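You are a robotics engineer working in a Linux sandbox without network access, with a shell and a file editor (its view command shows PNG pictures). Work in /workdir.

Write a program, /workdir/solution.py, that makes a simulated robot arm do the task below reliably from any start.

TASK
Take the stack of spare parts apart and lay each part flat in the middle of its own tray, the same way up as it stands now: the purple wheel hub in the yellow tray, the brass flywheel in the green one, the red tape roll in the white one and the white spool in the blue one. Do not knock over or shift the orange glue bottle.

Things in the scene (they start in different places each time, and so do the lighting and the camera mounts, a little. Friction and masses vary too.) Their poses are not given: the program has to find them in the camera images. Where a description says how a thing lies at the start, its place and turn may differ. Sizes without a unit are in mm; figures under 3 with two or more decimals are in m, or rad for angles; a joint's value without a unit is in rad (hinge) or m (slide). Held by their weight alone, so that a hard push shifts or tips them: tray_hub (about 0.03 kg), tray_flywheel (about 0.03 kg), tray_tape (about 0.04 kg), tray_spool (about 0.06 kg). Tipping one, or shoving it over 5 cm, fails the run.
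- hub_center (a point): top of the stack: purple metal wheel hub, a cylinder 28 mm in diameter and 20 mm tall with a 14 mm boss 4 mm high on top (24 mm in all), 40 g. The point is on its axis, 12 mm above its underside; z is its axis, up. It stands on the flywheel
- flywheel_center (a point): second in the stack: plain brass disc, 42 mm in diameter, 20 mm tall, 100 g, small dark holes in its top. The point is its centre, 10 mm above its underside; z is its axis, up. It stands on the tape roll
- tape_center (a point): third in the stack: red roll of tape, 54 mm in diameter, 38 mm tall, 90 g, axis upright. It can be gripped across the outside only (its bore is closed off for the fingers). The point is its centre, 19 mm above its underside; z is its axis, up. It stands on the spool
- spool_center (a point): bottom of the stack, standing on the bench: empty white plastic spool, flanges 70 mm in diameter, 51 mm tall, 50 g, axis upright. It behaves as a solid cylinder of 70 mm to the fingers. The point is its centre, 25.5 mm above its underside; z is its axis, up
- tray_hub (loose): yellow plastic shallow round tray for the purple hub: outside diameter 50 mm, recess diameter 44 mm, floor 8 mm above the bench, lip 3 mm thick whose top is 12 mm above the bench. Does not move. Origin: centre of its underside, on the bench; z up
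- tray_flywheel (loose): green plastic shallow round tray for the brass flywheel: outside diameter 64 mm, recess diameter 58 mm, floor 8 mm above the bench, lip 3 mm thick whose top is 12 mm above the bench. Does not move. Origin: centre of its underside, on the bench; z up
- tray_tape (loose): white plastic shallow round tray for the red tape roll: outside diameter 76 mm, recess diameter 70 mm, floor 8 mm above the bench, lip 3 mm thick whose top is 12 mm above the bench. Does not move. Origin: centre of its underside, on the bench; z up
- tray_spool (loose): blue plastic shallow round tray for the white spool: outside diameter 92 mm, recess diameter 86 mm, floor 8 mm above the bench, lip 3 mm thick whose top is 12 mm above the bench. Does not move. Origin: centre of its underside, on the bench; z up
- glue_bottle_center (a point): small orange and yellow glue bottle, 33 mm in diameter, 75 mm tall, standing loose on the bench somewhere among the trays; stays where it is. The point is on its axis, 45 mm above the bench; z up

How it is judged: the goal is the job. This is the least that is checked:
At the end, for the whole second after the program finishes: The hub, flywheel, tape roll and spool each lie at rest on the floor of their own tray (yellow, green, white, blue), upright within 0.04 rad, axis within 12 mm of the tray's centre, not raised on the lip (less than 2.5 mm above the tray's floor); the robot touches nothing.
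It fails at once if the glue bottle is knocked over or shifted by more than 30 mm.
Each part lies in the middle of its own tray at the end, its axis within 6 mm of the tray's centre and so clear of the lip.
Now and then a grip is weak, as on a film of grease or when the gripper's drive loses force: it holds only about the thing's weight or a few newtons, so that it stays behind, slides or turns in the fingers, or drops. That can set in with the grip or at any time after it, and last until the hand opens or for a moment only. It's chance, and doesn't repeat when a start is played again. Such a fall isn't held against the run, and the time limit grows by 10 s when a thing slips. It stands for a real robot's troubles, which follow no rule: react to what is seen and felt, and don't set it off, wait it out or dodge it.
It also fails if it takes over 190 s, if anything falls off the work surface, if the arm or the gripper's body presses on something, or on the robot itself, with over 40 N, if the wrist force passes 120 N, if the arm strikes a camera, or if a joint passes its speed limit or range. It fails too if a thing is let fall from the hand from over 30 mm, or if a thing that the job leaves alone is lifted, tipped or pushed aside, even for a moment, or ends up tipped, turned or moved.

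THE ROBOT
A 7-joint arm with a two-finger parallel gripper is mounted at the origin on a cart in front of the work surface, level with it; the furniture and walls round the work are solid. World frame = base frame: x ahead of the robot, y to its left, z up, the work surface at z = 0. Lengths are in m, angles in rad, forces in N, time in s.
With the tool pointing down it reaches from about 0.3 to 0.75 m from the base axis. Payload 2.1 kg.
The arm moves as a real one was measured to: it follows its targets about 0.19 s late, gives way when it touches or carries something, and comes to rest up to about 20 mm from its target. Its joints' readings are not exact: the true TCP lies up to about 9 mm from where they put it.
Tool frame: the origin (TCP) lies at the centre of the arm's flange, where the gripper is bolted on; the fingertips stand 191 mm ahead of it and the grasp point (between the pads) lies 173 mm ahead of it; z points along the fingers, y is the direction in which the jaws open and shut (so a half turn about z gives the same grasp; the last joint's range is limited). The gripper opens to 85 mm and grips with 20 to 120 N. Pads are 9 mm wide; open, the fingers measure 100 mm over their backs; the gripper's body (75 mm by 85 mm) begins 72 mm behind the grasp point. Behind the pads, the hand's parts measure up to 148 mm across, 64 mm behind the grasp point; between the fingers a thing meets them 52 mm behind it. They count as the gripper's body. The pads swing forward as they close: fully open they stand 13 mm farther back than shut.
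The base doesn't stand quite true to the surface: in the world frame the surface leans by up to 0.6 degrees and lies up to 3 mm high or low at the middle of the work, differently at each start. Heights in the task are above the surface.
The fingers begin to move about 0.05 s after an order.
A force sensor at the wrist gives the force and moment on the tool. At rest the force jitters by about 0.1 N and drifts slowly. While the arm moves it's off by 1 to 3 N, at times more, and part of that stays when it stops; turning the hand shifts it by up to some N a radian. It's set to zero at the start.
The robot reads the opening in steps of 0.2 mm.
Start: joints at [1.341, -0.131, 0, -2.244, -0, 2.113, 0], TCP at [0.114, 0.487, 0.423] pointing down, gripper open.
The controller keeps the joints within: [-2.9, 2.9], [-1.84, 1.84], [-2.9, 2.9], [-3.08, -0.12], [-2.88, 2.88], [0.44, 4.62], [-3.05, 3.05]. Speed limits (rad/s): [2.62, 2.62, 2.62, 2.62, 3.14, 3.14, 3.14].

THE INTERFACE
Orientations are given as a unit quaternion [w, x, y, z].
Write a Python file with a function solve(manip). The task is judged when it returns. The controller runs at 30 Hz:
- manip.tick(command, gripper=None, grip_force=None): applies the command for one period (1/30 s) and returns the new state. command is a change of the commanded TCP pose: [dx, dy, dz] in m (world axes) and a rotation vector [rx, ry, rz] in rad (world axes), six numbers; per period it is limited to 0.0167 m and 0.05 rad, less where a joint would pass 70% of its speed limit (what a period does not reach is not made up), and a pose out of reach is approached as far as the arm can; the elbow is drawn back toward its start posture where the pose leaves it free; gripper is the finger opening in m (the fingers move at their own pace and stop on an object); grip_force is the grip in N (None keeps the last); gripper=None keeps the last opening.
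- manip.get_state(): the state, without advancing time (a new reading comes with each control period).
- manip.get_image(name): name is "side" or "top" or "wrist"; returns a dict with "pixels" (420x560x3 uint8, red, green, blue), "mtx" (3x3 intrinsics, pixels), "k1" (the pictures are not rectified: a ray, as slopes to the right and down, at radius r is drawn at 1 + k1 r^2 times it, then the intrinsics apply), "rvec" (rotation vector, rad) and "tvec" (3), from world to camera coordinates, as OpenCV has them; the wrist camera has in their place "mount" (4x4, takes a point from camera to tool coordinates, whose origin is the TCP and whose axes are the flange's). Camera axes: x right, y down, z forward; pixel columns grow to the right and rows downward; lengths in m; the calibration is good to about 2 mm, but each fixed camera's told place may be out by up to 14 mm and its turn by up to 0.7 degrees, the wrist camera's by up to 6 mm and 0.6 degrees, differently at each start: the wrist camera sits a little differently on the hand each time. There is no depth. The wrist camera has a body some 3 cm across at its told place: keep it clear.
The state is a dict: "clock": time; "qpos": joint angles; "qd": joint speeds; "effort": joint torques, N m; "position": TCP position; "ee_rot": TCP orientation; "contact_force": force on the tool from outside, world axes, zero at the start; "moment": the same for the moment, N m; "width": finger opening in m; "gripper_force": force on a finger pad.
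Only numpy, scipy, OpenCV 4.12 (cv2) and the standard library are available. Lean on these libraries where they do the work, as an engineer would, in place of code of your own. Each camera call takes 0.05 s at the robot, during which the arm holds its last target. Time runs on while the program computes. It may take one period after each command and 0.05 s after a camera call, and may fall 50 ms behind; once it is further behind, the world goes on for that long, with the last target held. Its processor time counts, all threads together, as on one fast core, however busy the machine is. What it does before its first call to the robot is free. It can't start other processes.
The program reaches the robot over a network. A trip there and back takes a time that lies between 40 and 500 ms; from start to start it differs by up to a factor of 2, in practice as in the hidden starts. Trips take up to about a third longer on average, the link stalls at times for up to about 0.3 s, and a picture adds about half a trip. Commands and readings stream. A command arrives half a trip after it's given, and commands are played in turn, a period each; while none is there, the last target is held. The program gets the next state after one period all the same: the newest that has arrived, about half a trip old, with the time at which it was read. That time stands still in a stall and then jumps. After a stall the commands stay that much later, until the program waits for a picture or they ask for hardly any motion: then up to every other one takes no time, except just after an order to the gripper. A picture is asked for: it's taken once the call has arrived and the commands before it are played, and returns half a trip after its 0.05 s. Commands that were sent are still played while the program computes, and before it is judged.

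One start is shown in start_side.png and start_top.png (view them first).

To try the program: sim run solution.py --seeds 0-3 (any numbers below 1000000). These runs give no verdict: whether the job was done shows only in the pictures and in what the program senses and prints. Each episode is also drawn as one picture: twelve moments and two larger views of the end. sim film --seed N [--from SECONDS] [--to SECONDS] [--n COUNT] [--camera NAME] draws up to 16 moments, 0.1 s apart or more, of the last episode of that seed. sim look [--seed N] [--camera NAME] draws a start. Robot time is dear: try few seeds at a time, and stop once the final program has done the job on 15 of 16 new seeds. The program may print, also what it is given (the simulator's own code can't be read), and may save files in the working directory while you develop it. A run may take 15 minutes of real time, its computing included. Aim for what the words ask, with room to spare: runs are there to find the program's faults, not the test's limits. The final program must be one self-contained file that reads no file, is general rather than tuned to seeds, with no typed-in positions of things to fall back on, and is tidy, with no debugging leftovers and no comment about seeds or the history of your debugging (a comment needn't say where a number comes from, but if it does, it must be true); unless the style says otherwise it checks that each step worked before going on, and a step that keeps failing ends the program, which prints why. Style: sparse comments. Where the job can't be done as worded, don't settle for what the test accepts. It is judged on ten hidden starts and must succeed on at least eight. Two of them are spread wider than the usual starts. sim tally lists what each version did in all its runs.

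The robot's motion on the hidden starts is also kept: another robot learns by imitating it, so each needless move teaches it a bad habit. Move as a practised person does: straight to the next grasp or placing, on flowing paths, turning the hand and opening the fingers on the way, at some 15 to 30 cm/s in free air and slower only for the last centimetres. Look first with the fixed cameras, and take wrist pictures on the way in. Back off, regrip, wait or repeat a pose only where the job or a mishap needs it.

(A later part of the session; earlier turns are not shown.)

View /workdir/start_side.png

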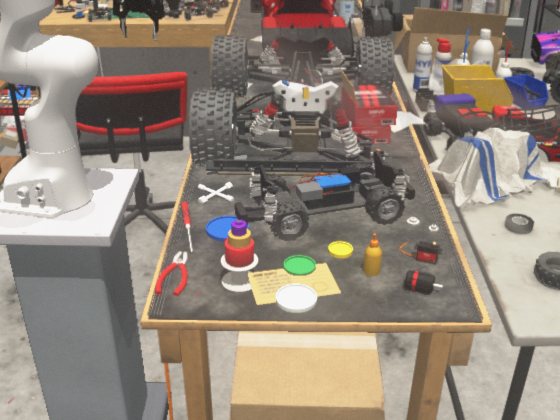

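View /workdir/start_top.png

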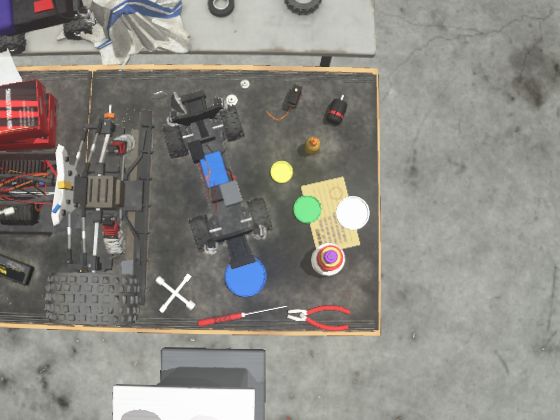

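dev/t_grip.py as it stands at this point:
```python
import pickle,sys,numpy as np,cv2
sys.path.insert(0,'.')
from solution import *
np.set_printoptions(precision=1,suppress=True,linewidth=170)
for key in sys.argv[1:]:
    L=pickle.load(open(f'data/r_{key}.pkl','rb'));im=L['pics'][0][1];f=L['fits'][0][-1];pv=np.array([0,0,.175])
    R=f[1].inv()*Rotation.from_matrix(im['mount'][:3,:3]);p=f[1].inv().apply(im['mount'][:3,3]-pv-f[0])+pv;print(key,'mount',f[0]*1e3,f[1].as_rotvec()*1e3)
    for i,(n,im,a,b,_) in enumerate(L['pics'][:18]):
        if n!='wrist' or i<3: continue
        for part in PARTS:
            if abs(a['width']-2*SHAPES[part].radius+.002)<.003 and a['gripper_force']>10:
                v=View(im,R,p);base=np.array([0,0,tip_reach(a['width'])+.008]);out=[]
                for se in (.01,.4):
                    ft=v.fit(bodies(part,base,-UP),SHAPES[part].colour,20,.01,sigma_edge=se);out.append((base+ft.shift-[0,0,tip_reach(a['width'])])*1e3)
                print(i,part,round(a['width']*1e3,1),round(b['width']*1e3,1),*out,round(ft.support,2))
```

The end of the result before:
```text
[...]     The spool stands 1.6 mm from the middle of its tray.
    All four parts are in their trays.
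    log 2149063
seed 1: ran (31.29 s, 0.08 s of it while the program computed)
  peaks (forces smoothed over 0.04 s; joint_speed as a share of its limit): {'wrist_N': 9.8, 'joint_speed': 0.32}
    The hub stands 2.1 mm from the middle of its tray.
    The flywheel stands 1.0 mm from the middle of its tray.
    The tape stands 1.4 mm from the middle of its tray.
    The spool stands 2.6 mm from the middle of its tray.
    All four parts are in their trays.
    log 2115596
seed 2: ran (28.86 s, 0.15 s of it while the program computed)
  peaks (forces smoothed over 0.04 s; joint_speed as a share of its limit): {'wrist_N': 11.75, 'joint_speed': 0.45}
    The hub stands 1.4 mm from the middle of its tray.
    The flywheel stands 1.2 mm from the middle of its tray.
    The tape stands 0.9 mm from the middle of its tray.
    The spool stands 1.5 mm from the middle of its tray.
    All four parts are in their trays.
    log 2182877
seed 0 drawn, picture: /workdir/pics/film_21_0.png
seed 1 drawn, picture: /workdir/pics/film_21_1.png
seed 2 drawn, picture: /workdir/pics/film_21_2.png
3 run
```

```bash
cd /workdir; python3 dev/t_grip.py 2182877 2149063 2115596;python3 dev/show.py 2149063 | grep -v bottle
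```

View /workdir/m.png

View /workdir/pics/film_21_2.png

```text
2182877 mount [ 4.2 -0.7 -0.1] [ 3.6 -0.3  3.6]
5 hub 26.1 26.1 [ 1.4 -0.1  9.9] [ 1.5 -0.1 10.1] 0.93
6 hub 26.1 26.1 [ 1.3 -0.1  9.6] [ 1.3 -0.1  9.7] 0.97
8 flywheel 39.0 39.0 [ 0.  -0.1  9.6] [ 0.1 -0.1  9.7] 0.86
9 flywheel 39.0 39.0 [-0.1 -0.1  9.3] [-0.1 -0.1  9.4] 0.9
11 tape 52.7 52.7 [-1.5 -0.1 12.7] [-1.4 -0.1 12.8] 0.83
12 tape 52.7 52.7 [-1.6 -0.2 12.6] [-1.5 -0.2 12.7] 0.87
14 spool 68.7 68.7 [-1.   0.  17.7] [-0.8  0.  18.5] 0.41
15 spool 68.7 68.7 [-0.8  0.  18.9] [-0.7  0.  18.9] 0.4
2149063 mount [ 2.9 -1.6 -2.6] [-4.9  0.3 -0.9]
5 hub 25.8 25.8 [-0.6  0.  11.3] [-0.5  0.  11.4] 0.79
6 hub 25.8 25.8 [-0.4  0.  11.6] [-0.4  0.  11.7] 0.83
7 hub 25.8 25.8 [-0.5  0.  11.4] [-0.5  0.  11.5] 0.83
8 hub 25.8 25.8 [-0.4  0.  11.7] [-0.4  0.  11.8] 0.81
9 hub 25.8 25.8 [-0.4  0.  11.7] [-0.4  0.  11.7] 0.81
11 flywheel 39.0 39.0 [-0.   0.   9.3] [0.  0.  9.4] 0.8
12 flywheel 39.0 39.0 [-0.1  0.1  9.1] [-0.1  0.1  9.2] 0.82
13 flywheel 39.0 39.0 [-0.2  0.1  9. ] [-0.1  0.1  9.1] 0.84
15 tape 52.7 52.7 [ 0.4  0.1 13.7] [ 0.5  0.1 13.7] 0.8
16 tape 52.7 52.7 [ 0.4  0.1 13.5] [ 0.4  0.1 13.5] 0.8
17 tape 52.7 52.7 [ 0.4  0.1 13.5] [ 0.4  0.1 13.5] 0.79
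2115596 mount [ 2.1  4.2 -1.8] [-1.6  0.4 -0.6]
5 hub 26.0 26.0 [ 1.5  0.2 11.5] [ 1.5  0.2 11.5] 0.99
6 hub 26.0 26.0 [ 1.7  0.2 12.1] [ 1.7  0.2 12.1] 0.98
8 flywheel 39.0 39.0 [ 0.7  0.3 10.2] [ 0.7  0.3 10.3] 0.86
9 flywheel 39.0 39.0 [ 0.6  0.2 10. ] [ 0.6  0.2 10.1] 0.88
10 flywheel 39.0 39.0 [ 0.6  0.2 10.1] [ 0.7  0.2 10.1] 0.87
11 flywheel 39.0 39.0 [ 0.6  0.2 10. ] [ 0.6  0.2 10.1] 0.88
12 flywheel 39.0 39.0 [ 0.6  0.2 10.1] [ 0.6  0.2 10.1] 0.89
14 tape 52.7 52.7 [ 0.8  0.1 12. ] [ 0.9  0.1 12.1] 0.84
15 tape 52.7 52.7 [ 0.4  0.1 10.2] [ 0.4  0.1 10.4] 0.82
17 spool 68.7 68.7 [-1.9  0.2 13.1] [-2.   0.3 12.9] 0.23
wait 0.3166999999999973
hub
   3 meas [ 433.4 -226.5  109.8] sd [1.5 3.2 5.6] est [ 431.8 -223.3  113.1] 0.97 blur [ 0.6 -4.6 -0.3]
   4 meas [ 429.2 -224.   110.6] sd [1.2 0.8 3.8] est [ 429.2 -223.6  112.9] 0.92 blur [ 0.2 -0.1 -4.3]
flywheel
   3 meas [ 432.5 -223.8   94. ] sd [1.3 2.8 5.4] est [ 431.9 -222.9   93.1] 0.64 blur [ 0.6 -4.6 -0.3]
   4 meas [ 428.8 -223.2   91.5] sd [0.9 0.6 3.3] est [ 429.2 -223.1   93. ] 0.73 blur [ 0.2 -0.1 -4.3]
   10 meas [ 429.9 -222.7   90.7] sd [0.8 0.7 2.6] est [ 429.2 -222.    92.1] 1.0 blur [-0.1  0.1 -1.8]
tape
   3 meas [ 430.1 -223.    57.8] sd [1.  2.3 5.1] est [ 429.9 -222.8   55.1] 0.58 blur [ 0.6 -4.6 -0.3]
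   4 meas [ 426.2 -222.9   55.9] sd [0.7 0.5 3.3] est [ 427.1 -223.1   55.1] 0.63 blur [ 0.2 -0.1 -4.3]
   10 meas [ 427.2 -222.2   55.7] sd [0.7 0.6 2.8] est [ 427.2 -222.    54.4] 0.62 blur [-0.1  0.1 -1.8]
   14 meas [ 426.2 -221.    56.4] sd [0.7 0.4 2. ] est [ 426.4 -221.1   55.5] 0.91 blur [-0.2  0.2 -1.4]
spool
   18 meas [ 427.1 -224.5    4.2] sd [0.6 0.2 1.6] est [ 427.4 -224.8    5.7] 0.52 blur [-1.9  2.7 -8.9]
hub tray
   3 meas [ 415.9 -346.5    4.2] sd [1.  4.4 6.2] est [ 414.6 -344.3    4.2] 0.96 blur [ 0.6 -4.6 -0.3]
   4 meas [ 411.8 -345.5    1.9] sd [0.8 2.4 4.9] est [ 411.8 -344.7    4.1] 1.0 blur [ 0.2 -0.1 -4.3]
   5 meas [ 410.  -340.     3.5] sd [0.7 0.5 2.5] est [ 410.4 -340.7    3.6] 0.74 blur [-0.3 -0.4 -1.8]
   6 meas [ 410.1 -339.5    5.4] sd [0.6 0.5 1.8] est [ 410.3 -339.9    4.4] 0.61 blur [ 0.   0.  -0.7]
   7 meas [ 409.3 -339.     4.6] sd [0.6 0.5 1.8] est [ 409.5 -339.2    4.5] 0.61 blur [ 0. -0. -0.]
   8 meas [ 409.8 -339.4    3.3] sd [0.6 0.5 1.6] est [ 409.6 -339.3    4. ] 0.73 blur [-0.1  0.1 -0.2]
   9 meas [ 409.6 -339.4    3.1] sd [0.6 0.5 1.6] est [ 409.5 -339.2    3.7] 0.73 blur [ 0. -0. -0.]
flywheel tray
   11 meas [ 555.2 -399.8    4.3] sd [0.6 0.4 2.1] est [ 555.4 -399.8    3.7] 0.63 blur [-0.1 -0.1 -1.6]
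   12 meas [ 553.3 -397.5    6.8] sd [0.5 0.3 1.5] est [ 554.  -398.1    5.1] 0.46 blur [ 0.1 -0.  -0.4]
   13 meas [ 554.  -398.     6.2] sd [0.5 0.4 1.4] est [ 554.1 -398.1    5.6] 0.47 blur [-0.1  0.1 -0.2]
tape tray
   4 meas [ 510.2 -293.8    3.1] sd [1.6 1.3 3.7] est [ 510.7 -293.9    4. ] 0.9 blur [ 0.2 -0.1 -4.3]
   15 meas [ 508.6 -292.     6.2] sd [0.6 0.3 2. ] est [ 508.7 -292.     5.1] 0.58 blur [ 0.  -0.1 -1.7]
   16 meas [ 508.3 -290.9    8.1] sd [0.5 0.3 1.5] est [ 508.6 -291.2    6.4] 0.5 blur [ 0.1 -0.1 -0.5]
   17 meas [ 508.1 -291.1    8. ] sd [0.5 0.3 1.5] est [ 508.3 -291.2    7. ] 0.52 blur [-0.   0.2 -0.2]
spool tray
   3 meas [ 636.5 -243.8    6.4] sd [3.1 2.  4.4] est [ 636.6 -243.5    4.2] 0.9 blur [ 0.6 -4.6 -0.3]
   19 meas [ 630.  -244.8    7.2] sd [0.5 0.2 1.7] est [ 630.2 -244.6    6.4] 0.58 blur [  2.2   0.4 -15.8]
   20 meas [ 629.  -243.1    8.3] sd [0.4 0.2 1.1] est [ 629.3 -243.4    7.6] 0.59 blur [ 0.1 -0.1 -0.5]
   21 meas [ 629.1 -243.     7.3] sd [0.4 0.2 1.1] est [ 629.1 -243.1    7.5] 0.57 blur [-0.   0.  -0.1]
   11 meas [ 444.6 -406.2    1.3] sd [0.4 0.6 2.1] est [ 444.8 -405.5    3.3] 0.73 blur [-0.1 -0.1 -1.6]
```

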